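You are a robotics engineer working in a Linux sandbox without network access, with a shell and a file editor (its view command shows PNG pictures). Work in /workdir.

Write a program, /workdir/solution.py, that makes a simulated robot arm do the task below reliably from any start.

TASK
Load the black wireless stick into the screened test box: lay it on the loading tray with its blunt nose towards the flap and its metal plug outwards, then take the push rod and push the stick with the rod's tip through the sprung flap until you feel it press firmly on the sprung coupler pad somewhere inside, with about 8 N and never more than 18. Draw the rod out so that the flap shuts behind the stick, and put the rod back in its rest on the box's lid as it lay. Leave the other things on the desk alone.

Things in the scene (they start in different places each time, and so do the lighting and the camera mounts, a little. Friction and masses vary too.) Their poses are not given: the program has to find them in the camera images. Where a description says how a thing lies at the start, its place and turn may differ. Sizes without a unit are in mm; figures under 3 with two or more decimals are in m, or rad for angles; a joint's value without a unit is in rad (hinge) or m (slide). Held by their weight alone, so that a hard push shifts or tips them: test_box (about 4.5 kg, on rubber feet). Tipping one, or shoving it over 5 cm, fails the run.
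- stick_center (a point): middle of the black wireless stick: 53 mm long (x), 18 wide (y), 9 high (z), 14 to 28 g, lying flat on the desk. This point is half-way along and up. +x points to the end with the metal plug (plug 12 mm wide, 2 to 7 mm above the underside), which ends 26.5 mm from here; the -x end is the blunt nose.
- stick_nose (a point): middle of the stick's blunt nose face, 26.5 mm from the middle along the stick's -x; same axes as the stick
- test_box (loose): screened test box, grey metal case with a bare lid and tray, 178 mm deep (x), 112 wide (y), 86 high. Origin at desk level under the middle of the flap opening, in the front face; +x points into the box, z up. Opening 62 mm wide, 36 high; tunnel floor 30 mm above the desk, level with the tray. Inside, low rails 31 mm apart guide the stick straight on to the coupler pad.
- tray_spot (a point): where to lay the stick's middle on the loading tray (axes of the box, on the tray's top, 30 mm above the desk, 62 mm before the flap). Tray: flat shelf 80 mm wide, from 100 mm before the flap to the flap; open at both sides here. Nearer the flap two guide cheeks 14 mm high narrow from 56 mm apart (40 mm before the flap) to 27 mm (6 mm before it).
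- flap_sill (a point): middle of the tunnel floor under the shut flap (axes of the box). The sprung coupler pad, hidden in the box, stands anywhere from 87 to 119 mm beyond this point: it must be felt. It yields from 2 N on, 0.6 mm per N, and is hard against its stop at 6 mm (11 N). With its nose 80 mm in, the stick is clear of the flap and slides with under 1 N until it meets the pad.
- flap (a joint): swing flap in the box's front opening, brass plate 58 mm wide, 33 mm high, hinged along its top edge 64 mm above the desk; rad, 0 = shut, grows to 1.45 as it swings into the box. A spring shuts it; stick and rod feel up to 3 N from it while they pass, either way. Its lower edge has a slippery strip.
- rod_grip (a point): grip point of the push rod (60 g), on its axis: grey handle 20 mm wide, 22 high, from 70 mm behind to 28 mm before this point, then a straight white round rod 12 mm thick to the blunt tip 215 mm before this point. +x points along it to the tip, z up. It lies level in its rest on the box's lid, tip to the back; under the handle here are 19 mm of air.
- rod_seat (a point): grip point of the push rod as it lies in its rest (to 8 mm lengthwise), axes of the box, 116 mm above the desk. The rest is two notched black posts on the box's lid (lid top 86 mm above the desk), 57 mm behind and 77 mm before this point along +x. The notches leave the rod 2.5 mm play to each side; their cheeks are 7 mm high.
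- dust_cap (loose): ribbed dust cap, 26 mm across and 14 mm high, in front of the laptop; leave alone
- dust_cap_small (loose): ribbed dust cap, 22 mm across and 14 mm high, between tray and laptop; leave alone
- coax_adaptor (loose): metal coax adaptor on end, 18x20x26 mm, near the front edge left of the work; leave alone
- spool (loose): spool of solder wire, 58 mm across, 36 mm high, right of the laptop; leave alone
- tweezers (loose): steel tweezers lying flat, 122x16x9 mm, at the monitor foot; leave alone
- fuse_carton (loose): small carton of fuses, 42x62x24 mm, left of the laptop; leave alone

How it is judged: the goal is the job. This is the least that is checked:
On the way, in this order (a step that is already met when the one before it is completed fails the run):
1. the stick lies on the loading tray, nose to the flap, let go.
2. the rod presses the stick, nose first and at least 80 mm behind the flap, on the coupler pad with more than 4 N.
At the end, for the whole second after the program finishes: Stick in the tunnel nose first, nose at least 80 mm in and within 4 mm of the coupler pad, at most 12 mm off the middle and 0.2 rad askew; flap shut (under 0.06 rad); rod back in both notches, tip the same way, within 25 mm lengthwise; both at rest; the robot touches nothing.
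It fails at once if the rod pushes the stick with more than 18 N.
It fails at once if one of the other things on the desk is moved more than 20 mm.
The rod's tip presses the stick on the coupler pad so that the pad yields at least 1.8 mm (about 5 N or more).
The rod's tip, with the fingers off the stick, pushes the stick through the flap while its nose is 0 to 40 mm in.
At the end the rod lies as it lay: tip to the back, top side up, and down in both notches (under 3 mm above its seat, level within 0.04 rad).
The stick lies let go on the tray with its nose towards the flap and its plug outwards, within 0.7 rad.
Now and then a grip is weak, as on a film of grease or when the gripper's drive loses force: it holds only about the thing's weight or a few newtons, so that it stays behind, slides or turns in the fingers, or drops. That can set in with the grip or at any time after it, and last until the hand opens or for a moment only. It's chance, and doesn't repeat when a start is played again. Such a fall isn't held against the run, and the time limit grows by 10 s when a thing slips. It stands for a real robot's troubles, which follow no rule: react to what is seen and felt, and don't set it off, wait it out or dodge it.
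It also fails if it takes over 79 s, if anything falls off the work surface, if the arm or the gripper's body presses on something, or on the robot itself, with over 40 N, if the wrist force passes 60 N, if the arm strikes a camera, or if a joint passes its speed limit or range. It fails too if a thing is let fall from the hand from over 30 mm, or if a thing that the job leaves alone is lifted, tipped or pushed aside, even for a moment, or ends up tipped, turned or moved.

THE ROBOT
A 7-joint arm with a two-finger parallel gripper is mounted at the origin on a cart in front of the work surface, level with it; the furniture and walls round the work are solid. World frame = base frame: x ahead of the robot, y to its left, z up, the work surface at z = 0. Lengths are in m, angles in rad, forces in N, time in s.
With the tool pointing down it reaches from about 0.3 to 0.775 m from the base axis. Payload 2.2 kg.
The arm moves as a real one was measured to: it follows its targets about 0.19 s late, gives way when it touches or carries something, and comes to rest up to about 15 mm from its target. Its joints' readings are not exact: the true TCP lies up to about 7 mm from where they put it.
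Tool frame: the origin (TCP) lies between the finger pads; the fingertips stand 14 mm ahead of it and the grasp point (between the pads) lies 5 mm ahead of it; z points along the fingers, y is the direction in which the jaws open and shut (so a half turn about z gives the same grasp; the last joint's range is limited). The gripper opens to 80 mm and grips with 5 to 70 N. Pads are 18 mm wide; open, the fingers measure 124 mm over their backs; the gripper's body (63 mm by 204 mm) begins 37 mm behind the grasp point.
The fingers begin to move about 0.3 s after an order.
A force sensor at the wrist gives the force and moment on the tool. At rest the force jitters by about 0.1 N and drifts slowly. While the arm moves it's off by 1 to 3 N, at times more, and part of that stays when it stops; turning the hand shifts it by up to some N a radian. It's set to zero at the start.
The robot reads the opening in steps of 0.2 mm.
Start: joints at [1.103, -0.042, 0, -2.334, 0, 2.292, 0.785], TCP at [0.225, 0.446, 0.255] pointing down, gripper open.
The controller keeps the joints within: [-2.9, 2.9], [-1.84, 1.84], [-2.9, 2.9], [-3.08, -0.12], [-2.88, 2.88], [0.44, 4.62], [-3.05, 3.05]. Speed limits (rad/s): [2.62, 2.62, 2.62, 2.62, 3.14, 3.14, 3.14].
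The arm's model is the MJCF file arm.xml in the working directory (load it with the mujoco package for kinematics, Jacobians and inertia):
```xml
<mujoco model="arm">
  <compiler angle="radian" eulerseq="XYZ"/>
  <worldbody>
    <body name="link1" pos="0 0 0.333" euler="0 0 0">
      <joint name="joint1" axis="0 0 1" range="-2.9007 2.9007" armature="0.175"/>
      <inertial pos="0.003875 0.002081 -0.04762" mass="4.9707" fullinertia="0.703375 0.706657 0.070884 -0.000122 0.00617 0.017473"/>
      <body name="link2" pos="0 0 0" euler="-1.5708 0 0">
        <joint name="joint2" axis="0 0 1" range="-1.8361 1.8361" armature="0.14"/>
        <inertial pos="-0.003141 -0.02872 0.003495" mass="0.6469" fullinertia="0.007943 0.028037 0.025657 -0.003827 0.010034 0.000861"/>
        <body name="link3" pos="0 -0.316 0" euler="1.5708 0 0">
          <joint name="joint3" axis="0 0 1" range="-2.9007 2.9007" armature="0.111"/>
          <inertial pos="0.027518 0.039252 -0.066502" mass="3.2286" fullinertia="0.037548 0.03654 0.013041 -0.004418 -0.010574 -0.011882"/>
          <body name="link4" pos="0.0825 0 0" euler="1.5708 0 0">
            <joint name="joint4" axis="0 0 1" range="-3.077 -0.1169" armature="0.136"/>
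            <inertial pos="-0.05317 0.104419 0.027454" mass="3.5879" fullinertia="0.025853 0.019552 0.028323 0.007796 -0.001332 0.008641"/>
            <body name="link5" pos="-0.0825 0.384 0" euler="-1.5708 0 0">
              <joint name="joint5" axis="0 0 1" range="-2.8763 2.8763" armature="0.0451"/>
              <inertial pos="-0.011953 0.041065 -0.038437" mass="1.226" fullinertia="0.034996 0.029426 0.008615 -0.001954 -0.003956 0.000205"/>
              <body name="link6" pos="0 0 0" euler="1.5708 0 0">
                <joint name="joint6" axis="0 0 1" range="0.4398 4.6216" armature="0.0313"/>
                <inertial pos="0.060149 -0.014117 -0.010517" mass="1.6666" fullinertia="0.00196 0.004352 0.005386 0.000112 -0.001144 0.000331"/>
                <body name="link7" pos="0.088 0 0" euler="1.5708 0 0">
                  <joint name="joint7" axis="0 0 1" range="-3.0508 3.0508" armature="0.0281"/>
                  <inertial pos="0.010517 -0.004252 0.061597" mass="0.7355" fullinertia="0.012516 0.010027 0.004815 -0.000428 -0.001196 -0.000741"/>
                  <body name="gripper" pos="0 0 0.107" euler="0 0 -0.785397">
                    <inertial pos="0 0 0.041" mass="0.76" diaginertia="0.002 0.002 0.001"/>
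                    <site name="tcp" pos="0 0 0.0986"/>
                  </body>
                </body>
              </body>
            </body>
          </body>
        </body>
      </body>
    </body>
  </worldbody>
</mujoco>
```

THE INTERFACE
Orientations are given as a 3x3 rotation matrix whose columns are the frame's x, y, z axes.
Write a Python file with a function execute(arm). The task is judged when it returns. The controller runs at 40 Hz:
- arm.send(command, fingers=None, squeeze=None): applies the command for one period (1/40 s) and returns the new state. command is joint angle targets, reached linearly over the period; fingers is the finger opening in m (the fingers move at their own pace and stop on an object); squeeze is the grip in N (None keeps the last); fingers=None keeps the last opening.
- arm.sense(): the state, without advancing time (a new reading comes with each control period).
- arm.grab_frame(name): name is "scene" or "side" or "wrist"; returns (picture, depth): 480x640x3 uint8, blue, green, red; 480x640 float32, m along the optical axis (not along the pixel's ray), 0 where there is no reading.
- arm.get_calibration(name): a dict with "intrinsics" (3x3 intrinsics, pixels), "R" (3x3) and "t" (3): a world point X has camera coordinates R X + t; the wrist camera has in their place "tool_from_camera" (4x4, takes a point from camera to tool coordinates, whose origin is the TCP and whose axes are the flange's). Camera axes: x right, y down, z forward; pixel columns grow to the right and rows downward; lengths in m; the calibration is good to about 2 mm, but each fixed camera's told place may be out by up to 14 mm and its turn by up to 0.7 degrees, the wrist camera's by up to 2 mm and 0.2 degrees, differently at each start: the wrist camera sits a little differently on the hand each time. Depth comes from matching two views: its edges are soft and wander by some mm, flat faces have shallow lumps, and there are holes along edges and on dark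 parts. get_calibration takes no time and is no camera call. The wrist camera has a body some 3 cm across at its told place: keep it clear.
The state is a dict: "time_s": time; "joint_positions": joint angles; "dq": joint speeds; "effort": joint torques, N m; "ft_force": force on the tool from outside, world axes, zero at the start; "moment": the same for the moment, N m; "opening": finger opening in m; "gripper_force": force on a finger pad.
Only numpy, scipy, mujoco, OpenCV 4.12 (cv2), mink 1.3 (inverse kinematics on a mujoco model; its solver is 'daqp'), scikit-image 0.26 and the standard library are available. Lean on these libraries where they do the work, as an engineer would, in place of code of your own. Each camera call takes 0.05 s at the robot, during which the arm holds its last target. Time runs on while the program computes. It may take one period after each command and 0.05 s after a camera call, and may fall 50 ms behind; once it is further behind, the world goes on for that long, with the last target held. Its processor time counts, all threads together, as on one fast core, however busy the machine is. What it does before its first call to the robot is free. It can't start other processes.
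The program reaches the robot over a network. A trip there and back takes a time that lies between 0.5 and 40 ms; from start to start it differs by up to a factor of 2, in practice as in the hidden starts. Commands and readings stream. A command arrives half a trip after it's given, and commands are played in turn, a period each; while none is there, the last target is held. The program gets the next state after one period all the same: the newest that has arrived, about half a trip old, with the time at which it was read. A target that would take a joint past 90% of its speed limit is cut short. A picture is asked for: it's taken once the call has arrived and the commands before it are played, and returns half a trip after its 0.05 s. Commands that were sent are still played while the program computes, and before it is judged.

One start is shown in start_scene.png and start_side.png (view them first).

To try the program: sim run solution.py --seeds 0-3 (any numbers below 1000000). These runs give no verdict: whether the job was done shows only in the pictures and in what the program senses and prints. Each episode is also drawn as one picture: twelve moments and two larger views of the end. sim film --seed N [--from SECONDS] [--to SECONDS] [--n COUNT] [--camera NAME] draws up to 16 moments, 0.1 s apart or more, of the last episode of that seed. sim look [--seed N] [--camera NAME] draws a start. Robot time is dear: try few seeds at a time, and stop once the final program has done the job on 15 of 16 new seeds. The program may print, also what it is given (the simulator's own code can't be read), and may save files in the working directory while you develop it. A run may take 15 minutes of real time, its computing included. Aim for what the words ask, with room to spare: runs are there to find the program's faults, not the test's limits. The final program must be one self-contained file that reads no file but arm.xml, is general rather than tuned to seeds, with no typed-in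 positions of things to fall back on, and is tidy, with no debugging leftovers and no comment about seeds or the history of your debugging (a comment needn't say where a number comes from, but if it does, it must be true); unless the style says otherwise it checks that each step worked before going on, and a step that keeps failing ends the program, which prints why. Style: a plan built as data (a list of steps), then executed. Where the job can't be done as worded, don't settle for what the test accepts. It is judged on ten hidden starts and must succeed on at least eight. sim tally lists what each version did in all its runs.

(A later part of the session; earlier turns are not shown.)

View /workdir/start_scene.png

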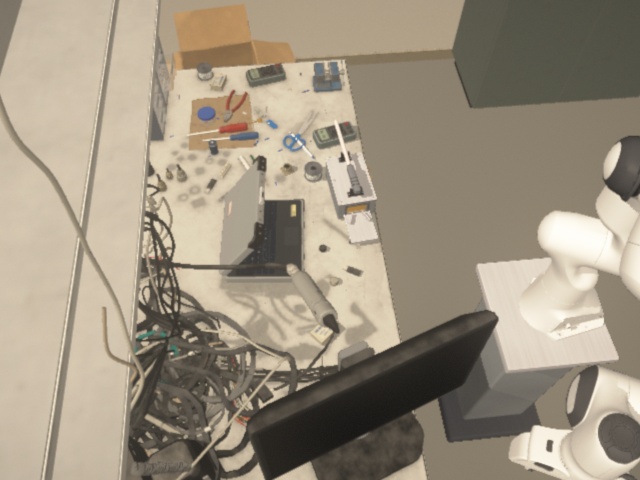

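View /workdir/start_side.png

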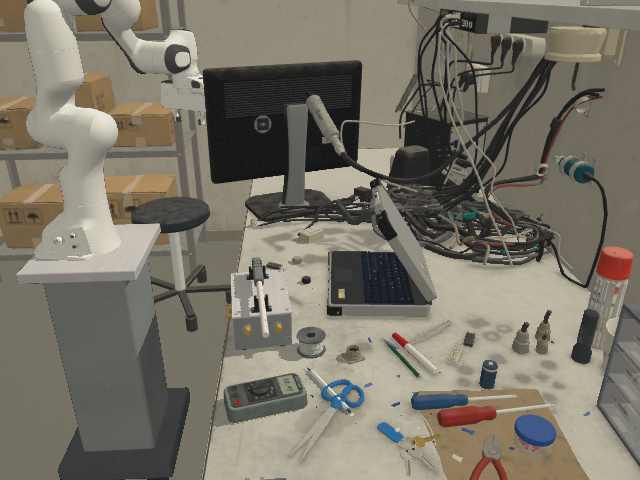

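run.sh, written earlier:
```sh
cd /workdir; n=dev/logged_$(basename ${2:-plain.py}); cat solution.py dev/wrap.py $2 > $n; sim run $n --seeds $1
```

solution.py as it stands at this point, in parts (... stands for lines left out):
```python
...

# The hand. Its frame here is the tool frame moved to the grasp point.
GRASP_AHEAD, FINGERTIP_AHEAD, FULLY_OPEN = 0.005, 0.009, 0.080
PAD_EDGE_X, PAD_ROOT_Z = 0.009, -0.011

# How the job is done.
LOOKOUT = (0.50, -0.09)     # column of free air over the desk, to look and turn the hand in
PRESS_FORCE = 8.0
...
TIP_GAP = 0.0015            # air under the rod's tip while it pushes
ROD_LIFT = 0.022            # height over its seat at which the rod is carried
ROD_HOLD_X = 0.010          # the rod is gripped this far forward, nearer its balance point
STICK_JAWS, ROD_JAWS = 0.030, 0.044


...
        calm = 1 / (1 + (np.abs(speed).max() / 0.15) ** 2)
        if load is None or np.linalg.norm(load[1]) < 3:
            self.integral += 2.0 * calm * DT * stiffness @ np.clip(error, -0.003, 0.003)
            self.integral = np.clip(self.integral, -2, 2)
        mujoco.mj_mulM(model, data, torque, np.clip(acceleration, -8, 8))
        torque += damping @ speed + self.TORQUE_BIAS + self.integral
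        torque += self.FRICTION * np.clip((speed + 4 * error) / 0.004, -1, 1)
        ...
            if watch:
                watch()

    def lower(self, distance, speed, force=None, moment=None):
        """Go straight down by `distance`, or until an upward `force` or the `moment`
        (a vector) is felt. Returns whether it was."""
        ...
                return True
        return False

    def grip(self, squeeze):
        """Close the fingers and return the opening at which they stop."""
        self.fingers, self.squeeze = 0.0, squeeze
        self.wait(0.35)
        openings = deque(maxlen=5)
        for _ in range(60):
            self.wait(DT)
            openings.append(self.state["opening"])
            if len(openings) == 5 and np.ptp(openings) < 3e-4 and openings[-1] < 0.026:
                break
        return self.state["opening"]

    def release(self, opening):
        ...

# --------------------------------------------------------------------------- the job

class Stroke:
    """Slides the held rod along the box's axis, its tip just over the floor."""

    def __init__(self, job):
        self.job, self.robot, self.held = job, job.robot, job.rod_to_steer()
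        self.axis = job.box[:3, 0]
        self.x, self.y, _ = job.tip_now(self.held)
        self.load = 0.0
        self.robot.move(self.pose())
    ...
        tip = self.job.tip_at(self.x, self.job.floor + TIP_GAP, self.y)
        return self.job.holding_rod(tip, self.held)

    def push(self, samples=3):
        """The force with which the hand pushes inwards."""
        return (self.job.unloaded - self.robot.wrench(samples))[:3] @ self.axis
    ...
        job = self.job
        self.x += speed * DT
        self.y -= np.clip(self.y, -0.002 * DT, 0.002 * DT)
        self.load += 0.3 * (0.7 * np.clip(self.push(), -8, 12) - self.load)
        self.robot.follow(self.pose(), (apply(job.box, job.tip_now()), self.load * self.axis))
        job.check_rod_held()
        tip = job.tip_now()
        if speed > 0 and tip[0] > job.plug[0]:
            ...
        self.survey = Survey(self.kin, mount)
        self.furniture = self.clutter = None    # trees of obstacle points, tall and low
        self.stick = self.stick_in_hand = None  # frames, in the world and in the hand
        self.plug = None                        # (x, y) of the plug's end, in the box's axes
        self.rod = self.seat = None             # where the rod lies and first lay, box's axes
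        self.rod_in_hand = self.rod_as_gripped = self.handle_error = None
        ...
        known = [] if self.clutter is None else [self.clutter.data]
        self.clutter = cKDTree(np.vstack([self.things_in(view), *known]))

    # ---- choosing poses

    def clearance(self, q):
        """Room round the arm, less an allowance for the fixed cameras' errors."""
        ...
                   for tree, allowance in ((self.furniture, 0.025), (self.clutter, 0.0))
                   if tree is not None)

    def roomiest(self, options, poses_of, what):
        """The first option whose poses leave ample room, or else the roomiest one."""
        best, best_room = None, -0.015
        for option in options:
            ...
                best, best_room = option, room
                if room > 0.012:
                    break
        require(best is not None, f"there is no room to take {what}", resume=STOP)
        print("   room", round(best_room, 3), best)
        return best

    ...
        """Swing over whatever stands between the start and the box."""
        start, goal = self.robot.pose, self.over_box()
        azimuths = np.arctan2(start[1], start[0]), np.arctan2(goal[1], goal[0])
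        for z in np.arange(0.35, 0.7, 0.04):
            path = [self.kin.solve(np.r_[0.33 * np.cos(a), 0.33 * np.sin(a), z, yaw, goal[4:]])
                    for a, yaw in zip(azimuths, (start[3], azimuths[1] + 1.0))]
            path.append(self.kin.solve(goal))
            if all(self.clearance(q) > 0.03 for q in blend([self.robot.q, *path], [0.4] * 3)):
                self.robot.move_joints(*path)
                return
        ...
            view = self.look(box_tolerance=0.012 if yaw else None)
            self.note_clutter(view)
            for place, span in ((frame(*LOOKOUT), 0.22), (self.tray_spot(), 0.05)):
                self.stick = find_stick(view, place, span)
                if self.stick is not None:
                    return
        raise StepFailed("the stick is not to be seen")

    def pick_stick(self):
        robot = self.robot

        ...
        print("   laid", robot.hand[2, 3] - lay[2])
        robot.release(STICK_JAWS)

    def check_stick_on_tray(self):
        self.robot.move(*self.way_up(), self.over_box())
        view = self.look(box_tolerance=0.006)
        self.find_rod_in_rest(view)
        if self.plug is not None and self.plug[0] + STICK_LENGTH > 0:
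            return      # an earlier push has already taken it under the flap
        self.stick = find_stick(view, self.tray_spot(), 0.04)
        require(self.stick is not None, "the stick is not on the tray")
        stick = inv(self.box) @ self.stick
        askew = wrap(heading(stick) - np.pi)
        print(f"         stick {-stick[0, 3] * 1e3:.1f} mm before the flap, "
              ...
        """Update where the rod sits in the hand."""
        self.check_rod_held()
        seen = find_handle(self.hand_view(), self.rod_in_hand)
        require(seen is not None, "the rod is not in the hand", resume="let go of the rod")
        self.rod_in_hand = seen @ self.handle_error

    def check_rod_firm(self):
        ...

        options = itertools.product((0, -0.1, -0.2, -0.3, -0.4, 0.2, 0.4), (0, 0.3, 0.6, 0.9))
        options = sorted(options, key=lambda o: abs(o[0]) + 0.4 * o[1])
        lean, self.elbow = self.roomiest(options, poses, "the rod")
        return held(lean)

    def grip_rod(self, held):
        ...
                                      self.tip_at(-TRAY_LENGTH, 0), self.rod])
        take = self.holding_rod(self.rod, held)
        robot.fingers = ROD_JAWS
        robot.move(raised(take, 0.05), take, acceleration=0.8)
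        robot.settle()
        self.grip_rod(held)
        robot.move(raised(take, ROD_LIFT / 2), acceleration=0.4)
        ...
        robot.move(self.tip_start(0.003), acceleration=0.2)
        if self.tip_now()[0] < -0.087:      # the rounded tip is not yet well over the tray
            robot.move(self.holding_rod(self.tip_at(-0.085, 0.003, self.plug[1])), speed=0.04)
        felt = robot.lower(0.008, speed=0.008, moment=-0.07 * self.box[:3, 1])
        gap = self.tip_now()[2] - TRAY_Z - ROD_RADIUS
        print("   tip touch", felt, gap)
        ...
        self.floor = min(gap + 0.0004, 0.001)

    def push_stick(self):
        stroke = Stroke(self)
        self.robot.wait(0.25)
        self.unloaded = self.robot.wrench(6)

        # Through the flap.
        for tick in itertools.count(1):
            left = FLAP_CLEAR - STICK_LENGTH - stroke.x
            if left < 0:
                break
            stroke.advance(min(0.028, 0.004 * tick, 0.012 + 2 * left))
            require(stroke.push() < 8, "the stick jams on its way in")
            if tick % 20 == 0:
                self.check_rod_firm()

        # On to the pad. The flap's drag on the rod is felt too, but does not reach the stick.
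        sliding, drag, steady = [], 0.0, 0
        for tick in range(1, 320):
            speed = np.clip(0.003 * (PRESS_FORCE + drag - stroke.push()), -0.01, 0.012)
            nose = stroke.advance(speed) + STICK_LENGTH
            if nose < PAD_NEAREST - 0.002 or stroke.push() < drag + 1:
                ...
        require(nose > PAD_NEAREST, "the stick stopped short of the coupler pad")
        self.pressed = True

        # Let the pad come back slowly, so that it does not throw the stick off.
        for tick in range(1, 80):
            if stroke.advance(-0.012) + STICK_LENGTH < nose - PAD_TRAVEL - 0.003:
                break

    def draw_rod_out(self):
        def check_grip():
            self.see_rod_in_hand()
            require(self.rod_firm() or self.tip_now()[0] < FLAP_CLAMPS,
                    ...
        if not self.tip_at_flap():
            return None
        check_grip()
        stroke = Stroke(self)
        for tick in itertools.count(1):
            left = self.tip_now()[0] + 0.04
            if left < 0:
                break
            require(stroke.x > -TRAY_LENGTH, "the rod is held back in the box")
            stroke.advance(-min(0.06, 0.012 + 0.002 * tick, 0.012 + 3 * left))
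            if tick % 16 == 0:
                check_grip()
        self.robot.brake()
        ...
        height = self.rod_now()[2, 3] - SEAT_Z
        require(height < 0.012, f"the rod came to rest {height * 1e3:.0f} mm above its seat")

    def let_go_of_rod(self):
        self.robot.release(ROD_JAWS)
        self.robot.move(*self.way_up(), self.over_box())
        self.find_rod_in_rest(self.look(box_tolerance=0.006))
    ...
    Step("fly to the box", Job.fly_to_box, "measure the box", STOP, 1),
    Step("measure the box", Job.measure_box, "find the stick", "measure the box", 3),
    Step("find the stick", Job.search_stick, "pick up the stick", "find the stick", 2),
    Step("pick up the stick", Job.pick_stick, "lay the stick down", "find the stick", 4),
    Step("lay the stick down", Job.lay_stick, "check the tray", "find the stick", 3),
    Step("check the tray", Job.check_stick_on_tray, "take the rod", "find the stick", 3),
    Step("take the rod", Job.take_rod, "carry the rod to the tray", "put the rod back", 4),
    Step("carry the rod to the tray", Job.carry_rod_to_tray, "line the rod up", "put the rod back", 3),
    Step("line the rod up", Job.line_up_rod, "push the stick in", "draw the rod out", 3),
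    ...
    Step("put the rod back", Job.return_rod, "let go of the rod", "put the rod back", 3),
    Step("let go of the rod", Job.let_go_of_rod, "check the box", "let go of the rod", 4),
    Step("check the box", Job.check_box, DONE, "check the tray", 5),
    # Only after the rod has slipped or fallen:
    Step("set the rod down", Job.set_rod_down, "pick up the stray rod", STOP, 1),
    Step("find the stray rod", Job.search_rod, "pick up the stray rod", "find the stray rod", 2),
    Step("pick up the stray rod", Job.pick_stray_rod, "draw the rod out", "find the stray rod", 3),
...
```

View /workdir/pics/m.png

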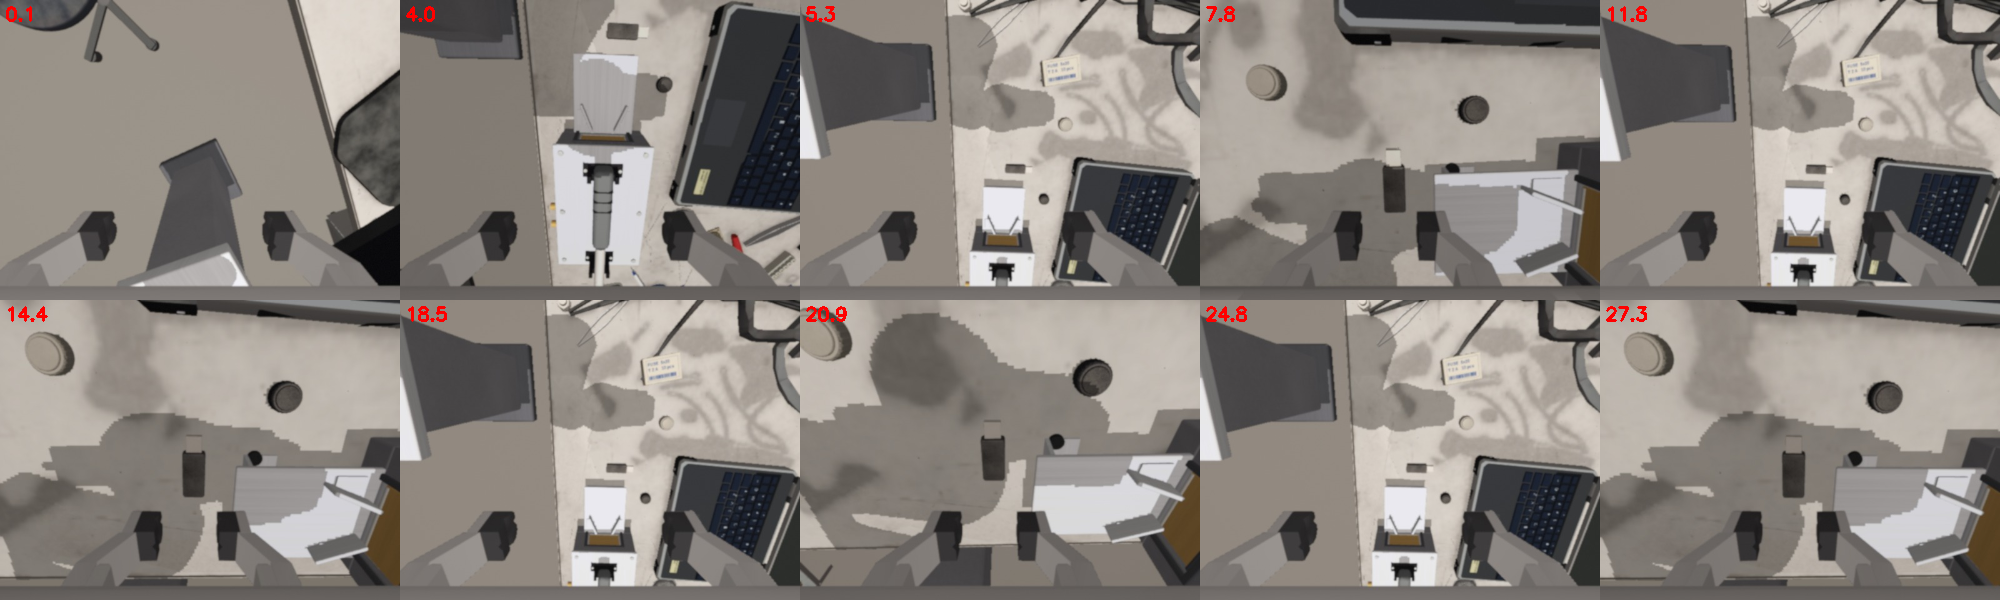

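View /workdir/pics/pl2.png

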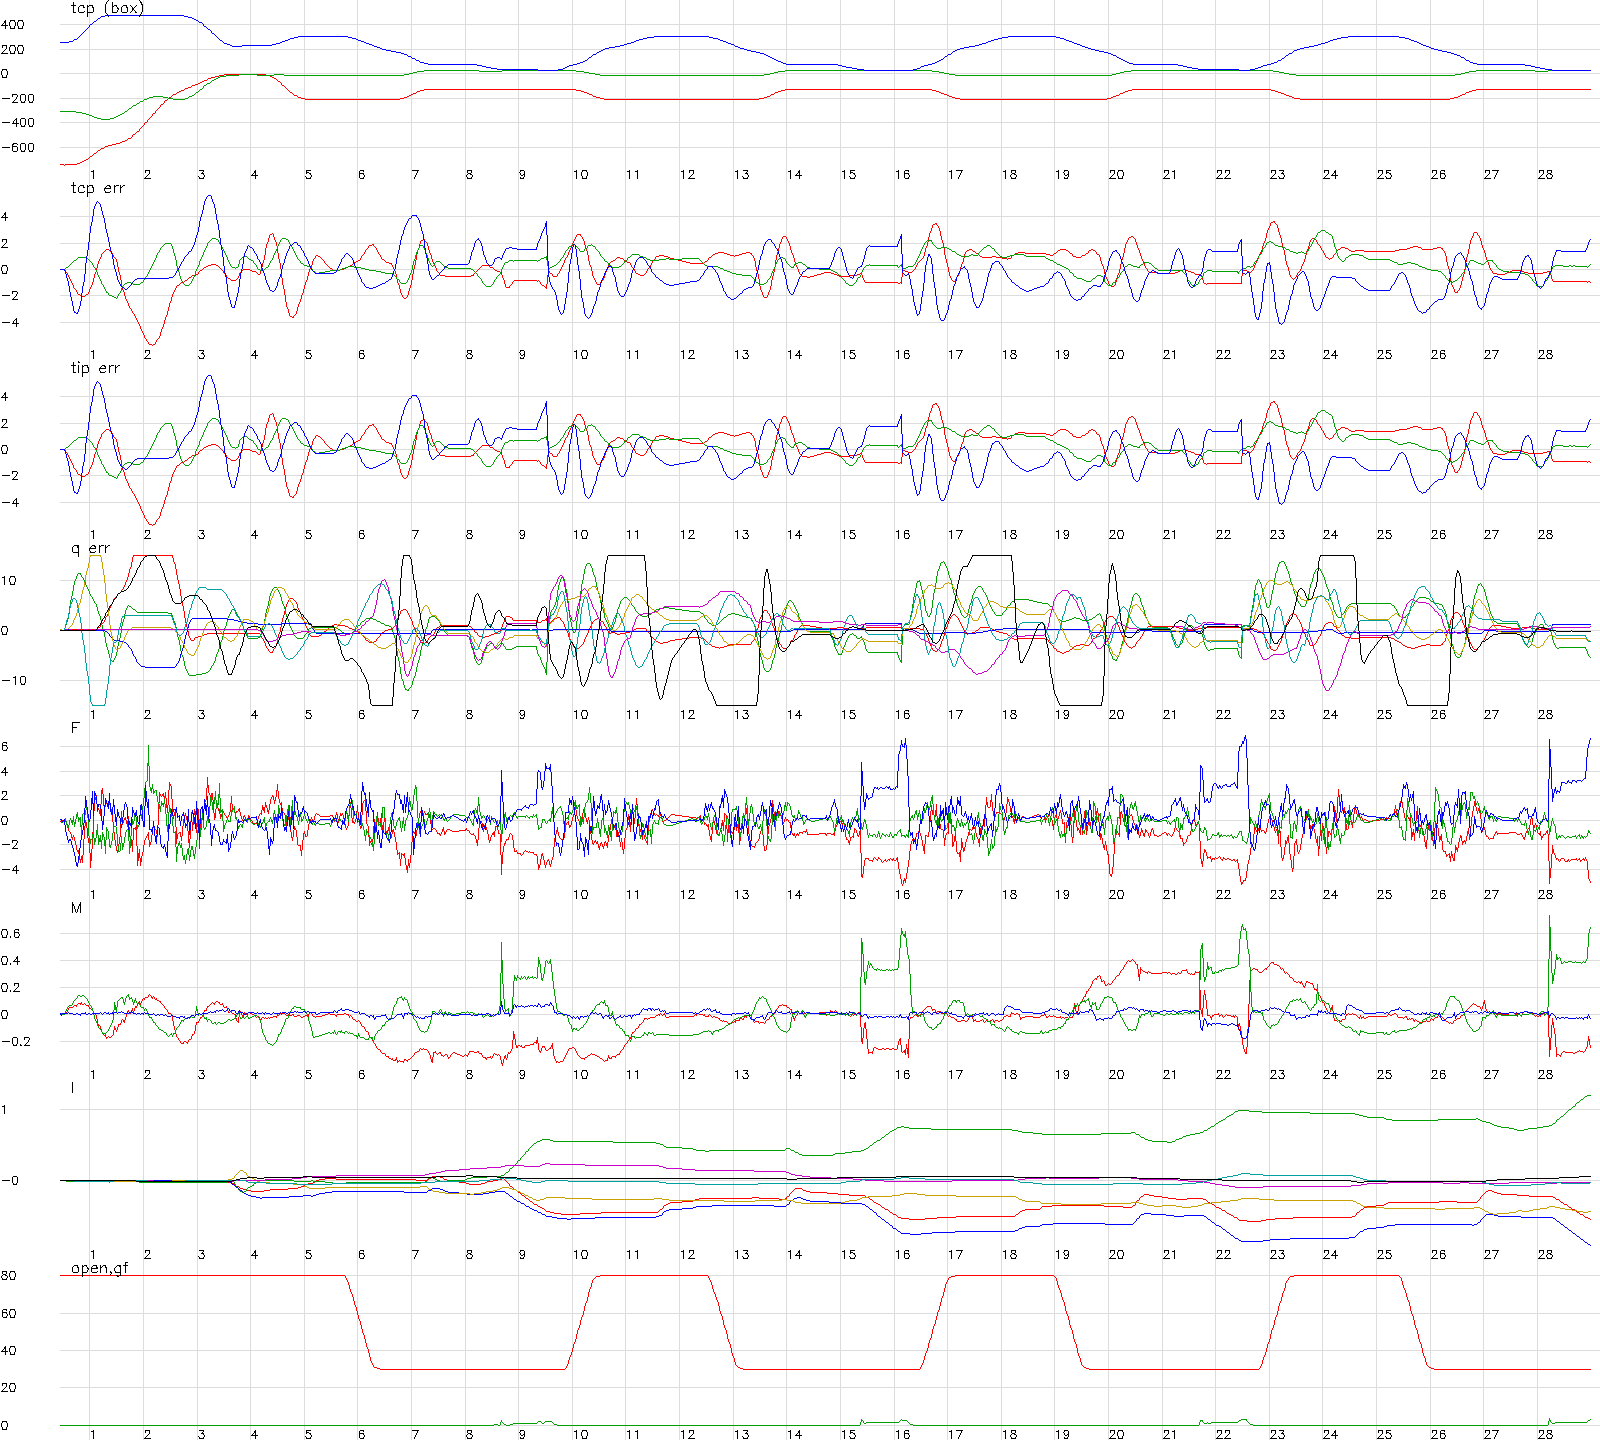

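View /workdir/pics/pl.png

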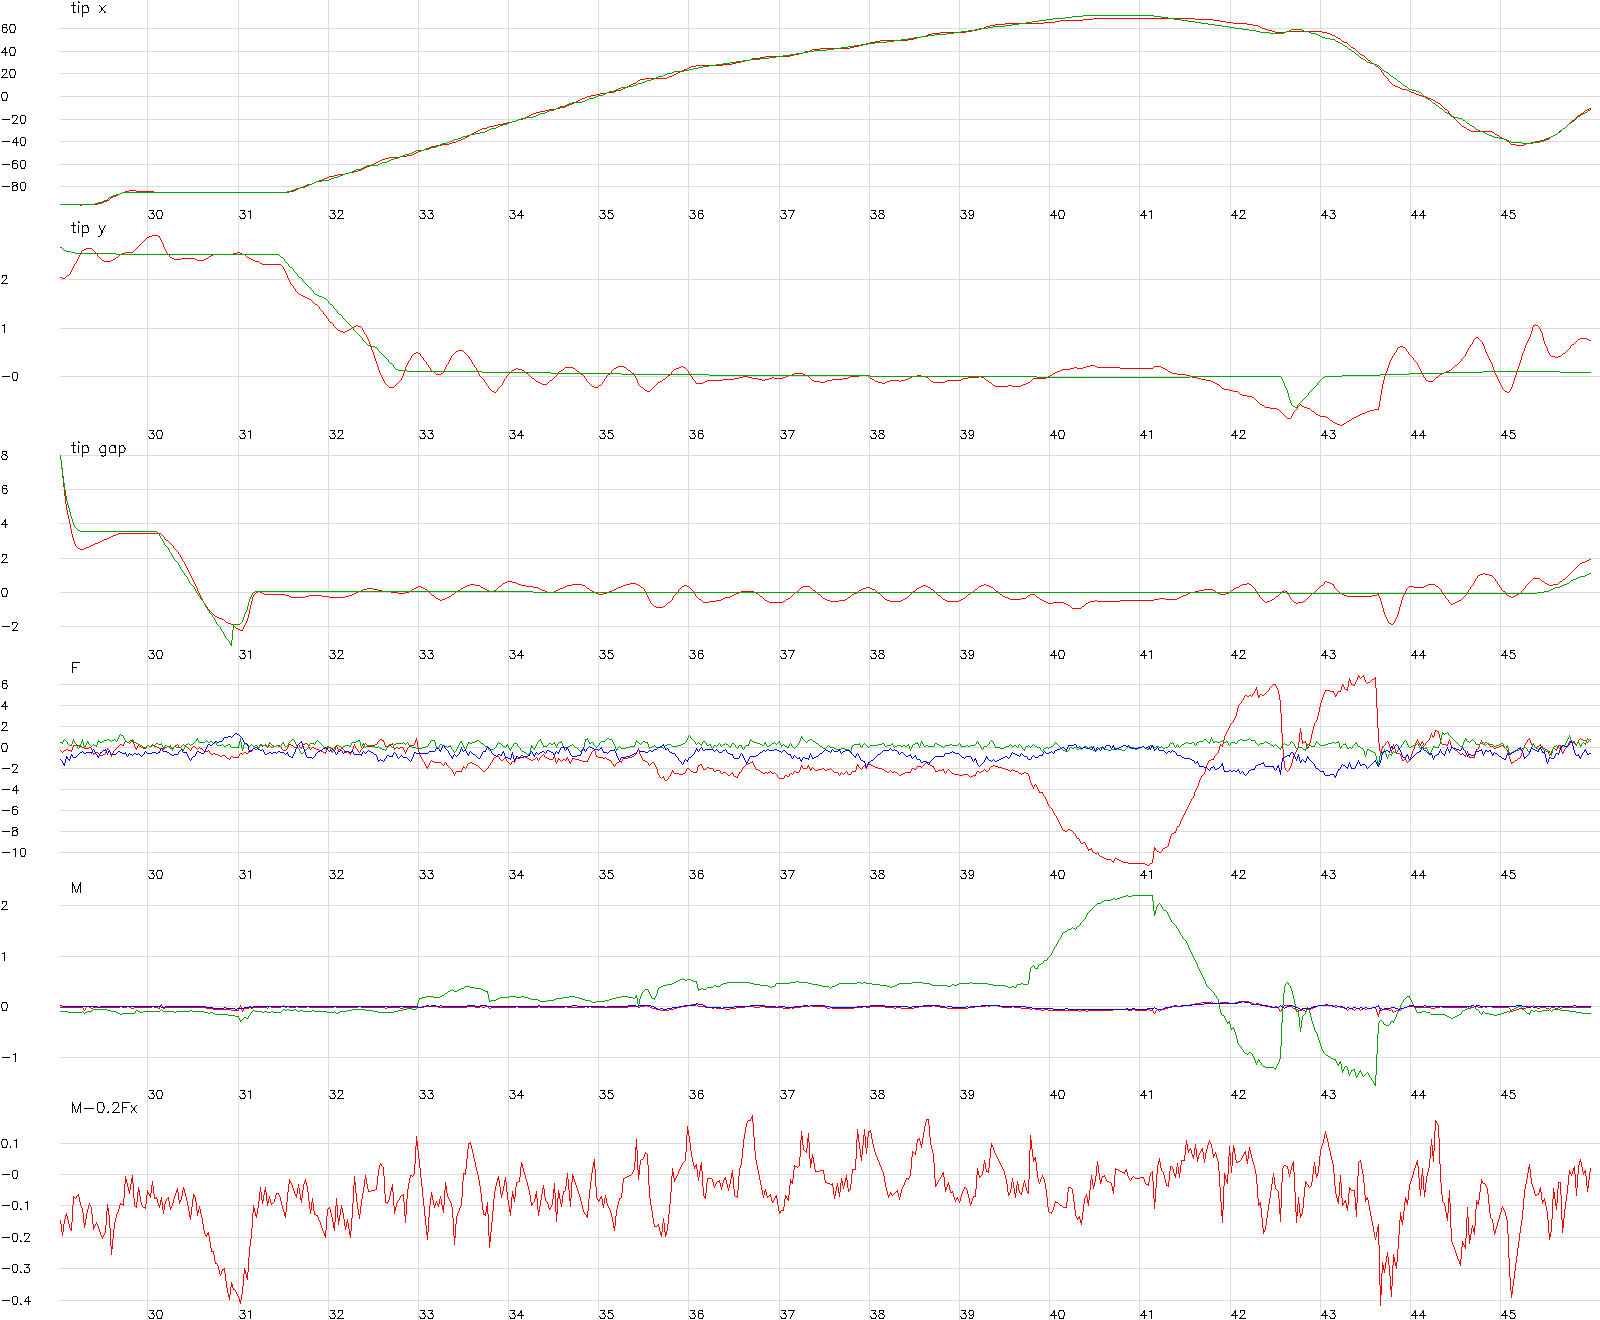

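```bash
cd /workdir; python - <<'E'
s=open('solution.py').read()
def rep(a,b):
    global s
    assert s.count(a)==1,(s.count(a),a)
    s=s.replace(a,b)
def between(a,b,new):
    global s
    i=s.index(a);j=s.index(b,i);s=s[:i]+new+s[j:]
rep('''PAD_EDGE_X, PAD_ROOT_Z = 0.009, -0.011
''','''PAD_EDGE_X, PAD_ROOT_Z = 0.009, -0.011
FINGERTIP_THICKNESS, FINGER_TAPER, FINGER_LENGTH = 0.008, 0.34, 0.046
''')
rep("STICK_JAWS, ROD_JAWS = 0.030, 0.044","JAW_PLAY = 0.009            # the open fingers are this much wider than the stick\nROD_JAWS = 0.044")
rep('''            self.integral = np.clip(self.integral, -2, 2)
''','''            self.integral = np.clip(self.integral * (1 - 0.5 * DT * (1 - calm)), -2, 2)
''')
between('    def lower(self','    def grip(self','''    def lower(self, distance, speed, force, moment=None):
        """Go straight down by `distance`, or until an upward `force` is felt, or a `moment`
        (a vector), or shares of both that add up. Returns whether something was felt."""
        weights = np.r_[0, 0, 1 / force, np.zeros(3) if moment is None else moment / (moment @ moment)]
        self.settle(tolerance=0.003, patience=0.4)
        self.wait(0.1)
        start, zero, integral = self.pose, self.wrench(5), self.integral.copy()
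        for drop in np.r_[np.arange(0, distance, speed * DT), [distance] * (self.LAG + 1)]:
            self.follow(raised(start, -drop))
            if (self.wrench(2) - zero) @ weights > 1:
                self.reference.extend([self.q.copy()] * len(self.reference))
                self.integral = integral
                return True
        return False

''')
rep('''    def grip(self, squeeze):
        """Close the fingers and return the opening at which they stop."""''','''    def grip(self, squeeze):
        """Close the fingers and return the opening at which they stop."""''')
rep('''        self.wait(0.35)
        openings = deque(maxlen=5)
        for _ in range(60):
            self.wait(DT)
            openings.append(self.state["opening"])
            if len(openings) == 5 and np.ptp(openings) < 3e-4 and openings[-1] < 0.026:
                break
''','''        before, openings = self.state["opening"], deque(maxlen=5)
        for _ in range(60):
            self.wait(DT)
            openings.append(self.state["opening"])
            if len(openings) == 5 and np.ptp(openings) < 3e-4 and openings[-1] < before - 0.002:
                break
''')
rep("speed=0.008, moment=-0.07 * self.box[:3, 1])","speed=0.008, force=1.5, moment=-0.09 * self.box[:3, 1])")
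rep('''            if all(self.clearance(q) > 0.03 for q''','''            if all(self.clearance(q) > room for q''')
rep('''        for z in np.arange(0.35, 0.7, 0.04):
''','''        room = min(0.06, self.clearance(self.robot.q) - 0.005)
        for z in np.arange(0.35, 0.7, 0.03):
''')
rep('''class Stroke:''','''class StickGrasp(namedtuple("StickGrasp", "turn along lean elbow")):
    """A way to take the stick: the hand's turn and place along it, its lean, and joint 3."""

    @property
    def lengthwise(self):
        return abs(np.sin(self.turn)) > 0.5

    @property
    def width(self):
        return STICK_LENGTH if self.lengthwise else STICK_WIDTH

    @property
    def hand(self):
        """The hand's frame in the stick's, with the fingertips just off the ground."""
        z = 0.0012 + FINGERTIP_AHEAD * np.cos(self.lean) + PAD_EDGE_X * abs(np.sin(self.lean))
        return frame(self.along, 0, z, self.turn, self.lean, np.pi)

    @property
    def awkwardness(self):
        return 0.05 * abs(self.turn) + 20 * abs(self.along + 0.004) + abs(self.lean) + 0.3 * abs(self.elbow)

    def finger_room(self, neighbours):
        """Room between the open fingers and points that are given in the stick's frame."""
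        x, y, z = apply(inv(self.hand), neighbours).T
        up = np.clip(FINGERTIP_AHEAD - z, 0, FINGER_LENGTH)
        back = (self.width + JAW_PLAY) / 2 + FINGERTIP_THICKNESS + FINGER_TAPER * up
        gaps = np.sort(np.maximum(np.abs(x) - PAD_EDGE_X - 0.002, np.abs(y) - back))
        return gaps[3] if len(gaps) > 3 else np.inf


STICK_GRASPS = sorted(
    [StickGrasp(*values) for values in itertools.chain(
        itertools.product((0, np.pi), (-0.004, -0.011, 0.005), (0, -0.2, 0.2, -0.4, 0.4), (0, 0.5, -0.5, 0.9)),
        itertools.product((np.pi / 2, -np.pi / 2), (0,), (0, -0.15, 0.15), (0, 0.5, -0.5, 0.9)))],
    key=lambda grasp: grasp.awkwardness)


class Stroke:''')
between('''        self.x, self.y, _ = job.tip_now(self.held)''','''    def push(self, samples''','''        rod = inv(job.box) @ frame(*self.robot.pose[:6]) @ self.held
        self.x, self.y, _ = apply(rod, [ROD_TIP, 0, 0])
        if np.abs(self.robot.pose - self.pose()).max() > 0.02:
            self.robot.move(self.pose())
        self.residue = self.robot.pose - self.pose()
        self.load = self.load_share()

    def pose(self):
        tip = self.job.tip_at(self.x, self.job.floor + TIP_GAP, self.y)
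        return self.job.holding_rod(tip, self.held)

    def load_share(self):
        """The part of the push that is fed forward, which stiffens the arm along the stroke."""
        return 0.7 * np.clip(self.push(), -8, 12)

''')
rep('''        self.load += 0.3 * (0.7 * np.clip(self.push(), -8, 12) - self.load)
        self.robot.follow(self.pose(), (apply(job.box, job.tip_now()), self.load * self.axis))
''','''        self.residue *= 0.85
        self.load += 0.3 * (self.load_share() - self.load)
        self.robot.follow(self.pose() + self.residue,
                          load=(apply(job.box, job.tip_now()), self.load * self.axis))
''')
rep('''        stroke = Stroke(self)
        self.robot.wait(0.25)
        self.unloaded = self.robot.wrench(6)
''','''        stroke = Stroke(self)
        for _ in range(18):
            stroke.advance(0.0)
        self.unloaded = self.robot.wrench(6)
''')
rep('''min(0.028, 0.004 * tick, 0.012 + 2 * left))''','''min(0.036, 0.004 * tick, 0.015 + 2 * left))''')
rep("if tick % 20 == 0:","if tick % 16 == 0:")
rep("-0.01, 0.012)","-0.01, 0.015)")
between('''
        # Let the pad come back slowly''','''
    def draw_rod_out''','')
rep('''        stroke = Stroke(self)
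        for tick in itertools.count(1):
            left = self.tip_now()[0] + 0.04
            if left < 0:
                break
            require(stroke.x > -TRAY_LENGTH, "the rod is held back in the box")
            stroke.advance(-min(0.06, 0.012 + 0.002 * tick, 0.012 + 3 * left))
''','''        stroke, start = Stroke(self), self.tip_now()[0]
        for tick in itertools.count(1):
            tip = self.tip_now()[0]
            if tip < -0.04:
                break
            require(stroke.x > -TRAY_LENGTH, "the rod is held back in the box")
            # Slowly until the pad has come back, so that it does not throw the stick off.
            free = max(start - tip - PAD_TRAVEL, 0)
            stroke.advance(-min(0.06, 0.014 + 4 * free, 0.02 + 3 * (tip + 0.04)))
''')
rep('''        self.plug = None                        # (x''','''        self.neighbours = None                  # points of things near the stick, in its frame
        self.plug = None                        # (x''')
rep('''    # ---- choosing poses
''','''    def see_stick(self, view, place, span):
        """Look for the stick near a place, and note it and its neighbours if it is there."""
        stick = find_stick(view, place, span)
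        if stick is None:
            return False
        points = apply(inv(stick), view.points(view.depth > 0.13, stride=2))
        x, y, z = np.abs(points[:, 0]), np.abs(points[:, 1]), points[:, 2]
        itself = (x < STICK_LENGTH / 2 + 0.005) & (y < STICK_WIDTH / 2 + 0.005)
        self.stick = stick
        self.neighbours = points[(x < 0.08) & (y < 0.08) & (z > 0.004) & (z < 0.05) & ~itself]
        return True

    # ---- choosing poses
''')
rep('''    def roomiest(self, options, poses_of, what):
        """The first option whose poses leave ample room, or else the roomiest one."""''','''    def roomiest(self, options, poses_of):
        """The first option whose poses leave ample room, else the roomiest, else None."""''')
rep('''        require(best is not None, f"there is no room to take {what}", resume=STOP)
''','')
rep('''        lean, self.elbow = self.roomiest(options, poses, "the rod")
''','''        option = self.roomiest(options, poses)
        require(option is not None, "there is no room to work with the rod", resume=STOP)
        lean, self.elbow = option
''')
rep('''                self.stick = find_stick(view, place, span)
                if self.stick is not None:
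                    return
''','''                if self.see_stick(view, place, span):
                    return
''')
between('    def pick_stick','    def check_stick_on_tray','''    def stick_poses(self, grasp):
        """Where the hand takes the stick, hovers over it, turns, and lays it down."""
        take = hand_pose(self.stick @ grasp.hand, grasp.elbow)
        lay = [] if grasp.lengthwise else [hand_pose(self.tray_spot() @ grasp.hand)]
        return take, raised(take, 0.06), self.in_lookout(take, 0.17), *lay

    def choose_stick_grasp(self):
        """Across the stick if the fingers fit, else lengthwise, else the least cramped way."""
        rooms = {grasp[:3]: grasp.finger_room(self.neighbours)
                 for grasp in STICK_GRASPS if grasp.elbow == 0}
        across = [grasp for grasp in STICK_GRASPS if not grasp.lengthwise]
        most = max(rooms[grasp[:3]] for grasp in across)
        for grasps, needed in ((across, 0.002), ([g for g in STICK_GRASPS if g.lengthwise], 0.002),
                               (across, most - 0.003), (across, -np.inf)):
            grasp = self.roomiest([g for g in grasps if rooms[g[:3]] > needed], self.stick_poses)
            if grasp is not None:
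                print("   finger room", rooms[grasp[:3]])
                return grasp, rooms[grasp[:3]]
        raise StepFailed("there is no room to take the stick", resume=STOP)

    def pick_stick(self):
        robot = self.robot
        grasp, room = self.choose_stick_grasp()
        _, hover, turning, *_ = self.stick_poses(grasp)
        jaws = robot.fingers = grasp.width + JAW_PLAY
        if np.all(np.abs(hover - robot.pose) < (0.05, 0.05, 0.1, 0.3, 0.1, 0.1, 0.1)):
            robot.move(hover)
        else:
            robot.move(*self.way_up(), turning, hover)
        expected = self.stick
        require(self.see_stick(self.look(), expected, 0.03), "the stick is not where it was seen")
        print("   finger room", grasp.finger_room(self.neighbours))
        require(abs(wrap(heading(self.stick) - heading(expected))) < 0.3
                and grasp.finger_room(self.neighbours) > min(0.001, room - 0.004),
                "from close by, the stick needs another grasp", resume="pick up the stick")

        take = self.stick_poses(grasp)[0]
        take[3] = hover[3] + wrap(take[3] - hover[3])
        robot.move(raised(take, 0.04), raised(take, 0.014), acceleration=0.6)
        if robot.lower(0.014, speed=0.025, force=3.0):
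            require(robot.hand[2, 3] - take[2] < 0.004, "the fingers came down on something")
            print("   touched", robot.hand[2, 3] - take[2])
            robot.move(raised(robot.pose, 0.001))
        opening = robot.grip(30.0)
        if abs(opening - grasp.width) > 0.003:
            robot.release(jaws)
            robot.move(hover)
            raise StepFailed(f"the fingers closed to {opening * 1e3:.1f} mm, not on the stick",
                             resume="pick up the stick")
        self.stick_in_hand = inv(robot.hand) @ self.stick
        self.stick_in_hand[1, 3] = 0.0
        robot.move(hover, acceleration=0.8)
        robot.wait(0.1)
        self.check_stick_held(resume="pick up the stick")
        return "move the stick into the open" if grasp.lengthwise else None

    def check_stick_held(self, resume=None):
        require(self.robot.state["opening"] > STICK_WIDTH / 3, "the stick slipped from the fingers",
                resume)

    def set_stick_down(self, way, pose):
        robot = self.robot
        robot.move(*way, raised(pose, 0.06), raised(pose, 0.012), acceleration=0.9,
                   watch=self.check_stick_held)
        robot.lower(0.016, speed=0.013, force=1.5)
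        self.check_stick_held()
        print("   laid", robot.hand[2, 3] - pose[2])
        robot.release(robot.state["opening"] + JAW_PLAY)

    def free_stick(self):
        """Lay a stick that could only be gripped lengthwise on the barest spot of the desk."""
        spots = np.array([(*np.add(LOOKOUT, offset), 0.0) for offset in itertools.product(
            np.linspace(-0.02, 0.06, 5), np.linspace(-0.06, 0.08, 8))])
        spot = spots[np.argmax(cKDTree(self.clutter.data[:, :2]).query(spots[:, :2])[0])]
        self.stick, self.neighbours = frame(*spot, heading(self.stick)), np.zeros((0, 3))
        pose = self.robot.pose
        pose[:3] = (self.stick @ inv(self.stick_in_hand))[:3, 3]
        self.set_stick_down([], pose)

    def lay_stick(self):
        pose = hand_pose(self.tray_spot() @ inv(self.stick_in_hand))
        way = [self.in_lookout(end, pose[2] + 0.06) for end in (self.robot.pose, pose)]
        self.set_stick_down(way, pose)

''')
rep('''        self.stick = find_stick(view, self.tray_spot(), 0.04)
        require(self.stick is not None, "the stick is not on the tray")
''','''        require(self.see_stick(view, self.tray_spot(), 0.045), "the stick is not on the tray")
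''')
rep('''        robot.move(raised(take, 0.05), take, acceleration=0.8)
''','''        robot.move(*([raised(take, 0.05)] if robot.pose[2] > take[2] + 0.03 else []), take,
                   acceleration=0.8)
''')
rep('''    def let_go_of_rod(self):
''','''    def reseat_rod(self):
        """Put back a rod that slipped as it was lifted, and open the fingers to take it again."""
        self.return_rod()
        self.robot.release(ROD_JAWS)
        self.rod = frame(self.rod_now()[0, 3], 0, SEAT_Z)

    def let_go_of_rod(self):
        if self.robot.state["opening"] > ROD_RADIUS and self.robot.fingers == 0 and self.rod_lost:
            self.robot.lower(self.robot.pose[2] - 0.015, speed=0.04, force=3.0)
''')
rep('''        require(seen is not None, "the rod is not in the hand", resume="let go of the rod")
''','''        require(seen is not None, "the handle is not to be seen in the hand", resume="lower the hand")
''')
rep('''        if self.robot.state["opening"] > ROD_RADIUS and self.robot.fingers == 0 and self.rod_lost:
            self.robot.lower(self.robot.pose[2] - 0.015, speed=0.04, force=3.0)
''','')
rep('''    def let_go_of_rod(self):
''','''    def lower_hand(self):
        """Make sure that whatever is still between the fingers has no way to fall."""
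        self.robot.wait(0.3)
        if self.robot.state["opening"] > ROD_RADIUS:
            self.robot.lower(self.robot.pose[2] - 0.02, speed=0.04, force=3.0)

    def let_go_of_rod(self):
''')
rep('''"carry the rod to the tray", "put the rod back", 4),''','''"carry the rod to the tray", "reseat the rod", 4),''')
rep('''    # Only after the rod has slipped or fallen:
''','''    # Only if the stick lies too close to something:
    Step("move the stick into the open", Job.free_stick, "pick up the stick", "find the stick", 3),
    # Only after the rod has slipped or fallen:
    Step("reseat the rod", Job.reseat_rod, "take the rod", "put the rod back", 3),
    Step("lower the hand", Job.lower_hand, "let go of the rod", STOP, 1),
''')
rep('''"lay the stick down", "find the stick", 4),''','''"lay the stick down", "find the stick", 5),''')
open('solution.py','w').write(s)
E
(bash dev/run.sh 12 dev/f_a.py > /tmp/o1 2>&1 &  bash dev/run.sh 17,44,20 > /tmp/o2 2>&1 & wait); cat /tmp/o[1-2]
```

```text
seed 12: ran (73.56 s, 1.19 s of it while the program computed)
  peaks (forces smoothed over 0.04 s; joint_speed as a share of its limit): {'wrist_N': 11.06, 'joint_speed': 0.66}
  printed:
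      0.0 s  map the desk
       mount [ 0.34  0.56 -0.36]
      0.0 s  fly to the box
      3.6 s  measure the box
             rod -5.6 mm along, 0.1 mm across, 1.5 mm above its seat, slope 0.002 0.01228654369833195
      4.0 s  find the stick
       stick score 0.59 [0.93 0.01]
      5.2 s  pick up the stick
       room 0.011 StickGrasp(turn=3.141592653589793, along=0.005, lean=-0.4, elbow=0)
       finger room 0.0028407249357473782
       stick score 0.74 [0.97 0.01]
       finger room -0.009310788642314794
             failed: from close by, the stick needs another grasp
      7.7 s  pick up the stick
       room -0.015 None
       room 0.018 StickGrasp(turn=1.5707963267948966, along=0, lean=0, elbow=0)
       finger room 0.0036527498327515867
       stick score 0.75 [0.98 0.  ]
       finger room -0.00011856777612720241
       >>> DROP stick 13.55
     13.8 s  move the stick into the open
       laid -7.373560844114307e-05
     17.0 s  pick up the stick
       room 0.026 StickGrasp(turn=0, along=-0.004, lean=0, elbow=0)
       finger room inf
       stick score 0.72 [0.99 0.  ]
       finger room -0.002969358676116682
             failed: from close by, the stick needs another grasp
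     20.2 s  pick up the stick
       room 0.035 StickGrasp(turn=0, along=0.005, lean=0, elbow=0)
       finger room 0.006030641323883319
       stick score 0.72 [0.98 0.01]
       finger room 0.0013874607296740019
     23.8 s  lay the stick down
       laid 0.00037476301557823333
     28.3 s  check the tray
             rod -5.7 mm along, 0.4 mm across, 1.3 mm above its seat, slope 0.003 0.0012869792390357052
       stick score 0.73 [0.95 0.02]
             stick 63.5 mm before the flap, 0.9 mm off the middle, 0.01 rad askew
     30.2 s  take the rod
       room 0.024 (0, 0)
       handle err [ 0.26  0.   -1.57] -0.0008 0.019680000000000003
     33.2 s  carry the rod to the tray
     35.8 s  line the rod up
       tip touch True -0.0014836149480413358
     38.1 s  push the stick in
       >>> WEAK
             failed: the rod slipped in the fingers, by 5 mm and 0.01 rad
     40.9 s  draw the rod out
     42.2 s  put the rod back
       seated -0.00020038065100870528
     46.0 s  let go of the rod
             rod -6.1 mm along, 0.4 mm across, 1.3 mm above its seat, slope -0.002 0.001511081394500637
     48.2 s  check the box
             failed: the stick has not been pressed home yet
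     48.2 s  check the tray
             rod -6.3 mm along, 0.5 mm across, 1.4 mm above its seat, slope 0.004 0.006184787801787548
     48.5 s  take the rod
       room 0.023 (0, 0)
       handle err [ 0.21  0.   -1.48] -0.0009 0.019680000000000003
     51.5 s  carry the rod to the tray
     54.2 s  line the rod up
       tip touch True -0.0018523328719070743
     56.0 s  push the stick in
             8.5 N on the pad and 2.4 N of drag, nose 103 mm in
     61.6 s  draw the rod out
     64.9 s  put the rod back
       seated -9.489828240101528e-05
     68.8 s  let go of the rod
             rod -5.4 mm along, 0.6 mm across, 1.4 mm above its seat, slope 0.001 0.001778406495005911
     71.0 s  check the box
       flap 0.0024186032156298387
    The stick is loaded and the rod is back in its rest.
    /workdir/data/r_20359_2312.pkl [-0.0, 5.9, 6.4, 9.2, 18.7, -3.6, -17.7, -0.1, 0.0, 0.0, -0.9, -0.3, -1.1, 513.8, -300.0, -1593.2]
seed 12 drawn, picture: /workdir/pics/film_17_12.png
1 run
seed 17: ran (45.75 s, 0.86 s of it while the program computed)
  peaks (forces smoothed over 0.04 s; joint_speed as a share of its limit): {'wrist_N': 11.09, 'joint_speed': 0.6}
  printed:
      0.0 s  map the desk
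       mount [ 0.99  0.24 -0.61]
      0.0 s  fly to the box
      3.7 s  measure the box
             rod -2.7 mm along, 0.9 mm across, 1.0 mm above its seat, slope -0.001 0.0030626713343512384
      4.0 s  find the stick
       stick score 0.55 [0.93 0.01]
      5.4 s  pick up the stick
       room 0.021 StickGrasp(turn=0, along=-0.004, lean=0, elbow=0)
       finger room 0.04216324433513014
       stick score 0.76 [0.98 0.01]
       finger room -0.0024039053298374607
             failed: from close by, the stick needs another grasp
      7.3 s  pick up the stick
       room 0.031 StickGrasp(turn=0, along=0.005, lean=0, elbow=0)
       finger room 0.00659609467016254
       stick score 0.76 [0.98 0.01]
       finger room -0.003100334602617376
             failed: from close by, the stick needs another grasp
      7.9 s  pick up the stick
       room 0.037 StickGrasp(turn=0, along=0.005, lean=0.2, elbow=0)
       finger room 0.0024950306502064916
       stick score 0.72 [0.98 0.02]
       finger room 0.01060334190850782
     13.6 s  lay the stick down
       laid 0.0003779650545984378
     17.8 s  check the tray
             rod -3.2 mm along, 0.9 mm across, 0.7 mm above its seat, slope -0.001 0.002325887550964998
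       stick score 0.68 [0.95 0.01]
             stick 63.0 mm before the flap, 1.1 mm off the middle, -0.01 rad askew
     19.6 s  take the rod
       room 0.026 (0, 0)
       handle err [-0.02  0.   -0.98] -0.0004 0.019680000000000003
     22.6 s  carry the rod to the tray
     25.2 s  line the rod up
       tip touch True -0.0009606498506574013
     27.5 s  push the stick in
             8.7 N on the pad and 2.0 N of drag, nose 99 mm in
     34.2 s  draw the rod out
     37.2 s  put the rod back
       seated -0.0001235649118717791
     41.0 s  let go of the rod
             rod -2.4 mm along, 0.2 mm across, 0.7 mm above its seat, slope -0.001 -0.0005318310013013437
     43.2 s  check the box
       flap 0.001636206888468189
    The stick is loaded and the rod is back in its rest.
    /workdir/data/r_20300_2313.pkl [-0.0, 4.1, 4.0, 5.8, 18.2, -3.8, -17.9, -0.1, 0.0, 0.4, 0.1, -1.0, -1.1, 503.7, -329.8, -1556.6]
seed 44: ran (45.14 s, 1.0 s of it while the program computed)
  peaks (forces smoothed over 0.04 s; joint_speed as a share of its limit): {'wrist_N': 11.09, 'joint_speed': 0.6}
  printed:
      0.0 s  map the desk
       mount [-0.48 -0.67 -0.58]
      0.0 s  fly to the box
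      3.7 s  measure the box
             rod 4.2 mm along, 0.8 mm across, 1.2 mm above its seat, slope 0.002 -0.0005079137367917285
      4.0 s  find the stick
       stick score 0.47 [0.36 0.01]
      5.2 s  pick up the stick
       room 0.02 StickGrasp(turn=0, along=0.005, lean=-0.2, elbow=0)
       finger room 0.017329785762642047
       stick score 0.49 [0.09 0.01]
       finger room -0.006322696693394503
             failed: from close by, the stick needs another grasp
      7.5 s  pick up the stick
       room -0.015 None
       room -0.015 None
       room -0.015 None
       room 0.02 StickGrasp(turn=0, along=0.005, lean=-0.2, elbow=0)
       finger room -0.006322696693394503
       stick score 0.48 [0.08 0.01]
       finger room -0.008557871494005272
     11.6 s  lay the stick down
       laid 0.000378021206225522
     16.0 s  check the tray
             rod 4.5 mm along, 0.6 mm across, 1.1 mm above its seat, slope -0.002 0.010271198046648245
       stick score 0.64 [0.96 0.01]
             stick 62.0 mm before the flap, -0.2 mm off the middle, 0.03 rad askew
     17.8 s  take the rod
       room 0.015 (0, 0)
       handle err [ 0.67  0.   -1.18] 0.0005 0.019680000000000003
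     21.0 s  carry the rod to the tray
     23.8 s  line the rod up
       tip touch True -0.0009225963155209977
     26.4 s  push the stick in
             8.7 N on the pad and 2.1 N of drag, nose 97 mm in
     32.9 s  draw the rod out
     36.3 s  put the rod back
       seated -7.821571976485142e-05
     40.4 s  let go of the rod
             rod 3.6 mm along, 0.7 mm across, 1.0 mm above its seat, slope -0.001 0.004986417364320858
     42.7 s  check the box
       flap 0.0026193481989074674
    The stick is loaded and the rod is back in its rest.
    /workdir/data/r_20321_2316.pkl [-0.0, 6.6, 4.6, 10.6, 19.7, -4.8, -19.9, 0.1, -0.1, 0.3, 1.2, 1.9, -1.2, 516.1, -302.2, -1419.4]
seed 20: ran (46.35 s, 1.02 s of it while the program computed)
  peaks (forces smoothed over 0.04 s; joint_speed as a share of its limit): {'wrist_N': 11.51, 'joint_speed': 0.6}
  printed:
      0.0 s  map the desk
       mount [-0.17  0.86 -0.13]
      0.0 s  fly to the box
      3.6 s  measure the box
             rod -9.0 mm along, -0.1 mm across, 1.1 mm above its seat, slope 0.003 -0.004064271887490806
      4.1 s  find the stick
       stick score 0.39 [0.87 0.  ]
      5.3 s  pick up the stick
       room 0.021 StickGrasp(turn=0, along=-0.004, lean=0, elbow=0)
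       finger room 0.023646360653256794
       stick score 0.49 [0.98 0.  ]
       finger room 0.0009761344240882958
             failed: from close by, the stick needs another grasp
      7.5 s  pick up the stick
       room 0.026 StickGrasp(turn=0, along=0.005, lean=0, elbow=0)
       finger room 0.009976134424088297
       stick score 0.49 [0.96 0.  ]
       finger room -0.00438345241073012
             failed: from close by, the stick needs another grasp
      8.2 s  pick up the stick
       room 0.035 StickGrasp(turn=0, along=0.005, lean=0.4, elbow=0)
       finger room 0.006946091849276779
       stick score 0.47 [0.98 0.  ]
       finger room 0.029351988843565158
     13.9 s  lay the stick down
       laid 0.00035223757210751244
     17.6 s  check the tray
             rod -7.9 mm along, -0.3 mm across, 1.0 mm above its seat, slope -0.001 -0.005877696599551476
       stick score 0.58 [0.97 0.01]
             stick 61.5 mm before the flap, 1.1 mm off the middle, -0.01 rad askew
     19.4 s  take the rod
       room 0.016 (-0.3, 0)
       handle err [-0.57  0.   -0.84] 0.0002 0.019680000000000003
     22.4 s  carry the rod to the tray
     25.0 s  line the rod up
       tip touch True -0.0015476318794471564
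     27.3 s  push the stick in
             8.7 N on the pad and 2.2 N of drag, nose 106 mm in
     34.6 s  draw the rod out
     38.0 s  put the rod back
       seated 0.00016698614187767025
     41.7 s  let go of the rod
             rod -9.8 mm along, 0.5 mm across, 1.1 mm above its seat, slope -0.000 -0.0021844361567669945
     44.0 s  check the box
       flap 0.0018506284637848092
    The stick is loaded and the rod is back in its rest.
    /workdir/data/r_20308_2315.pkl [-0.0, 4.6, 2.8, 7.6, 16.4, -4.4, -17.1, 0.1, -0.0, 0.3, -2.5, 2.2, -1.1, 471.1, -245.7, -1516.9]
seed 17 drawn, picture: /workdir/pics/film_19_17.png
seed 20 drawn, picture: /workdir/pics/film_19_20.png
seed 44 drawn, picture: /workdir/pics/film_19_44.png
3 run
```

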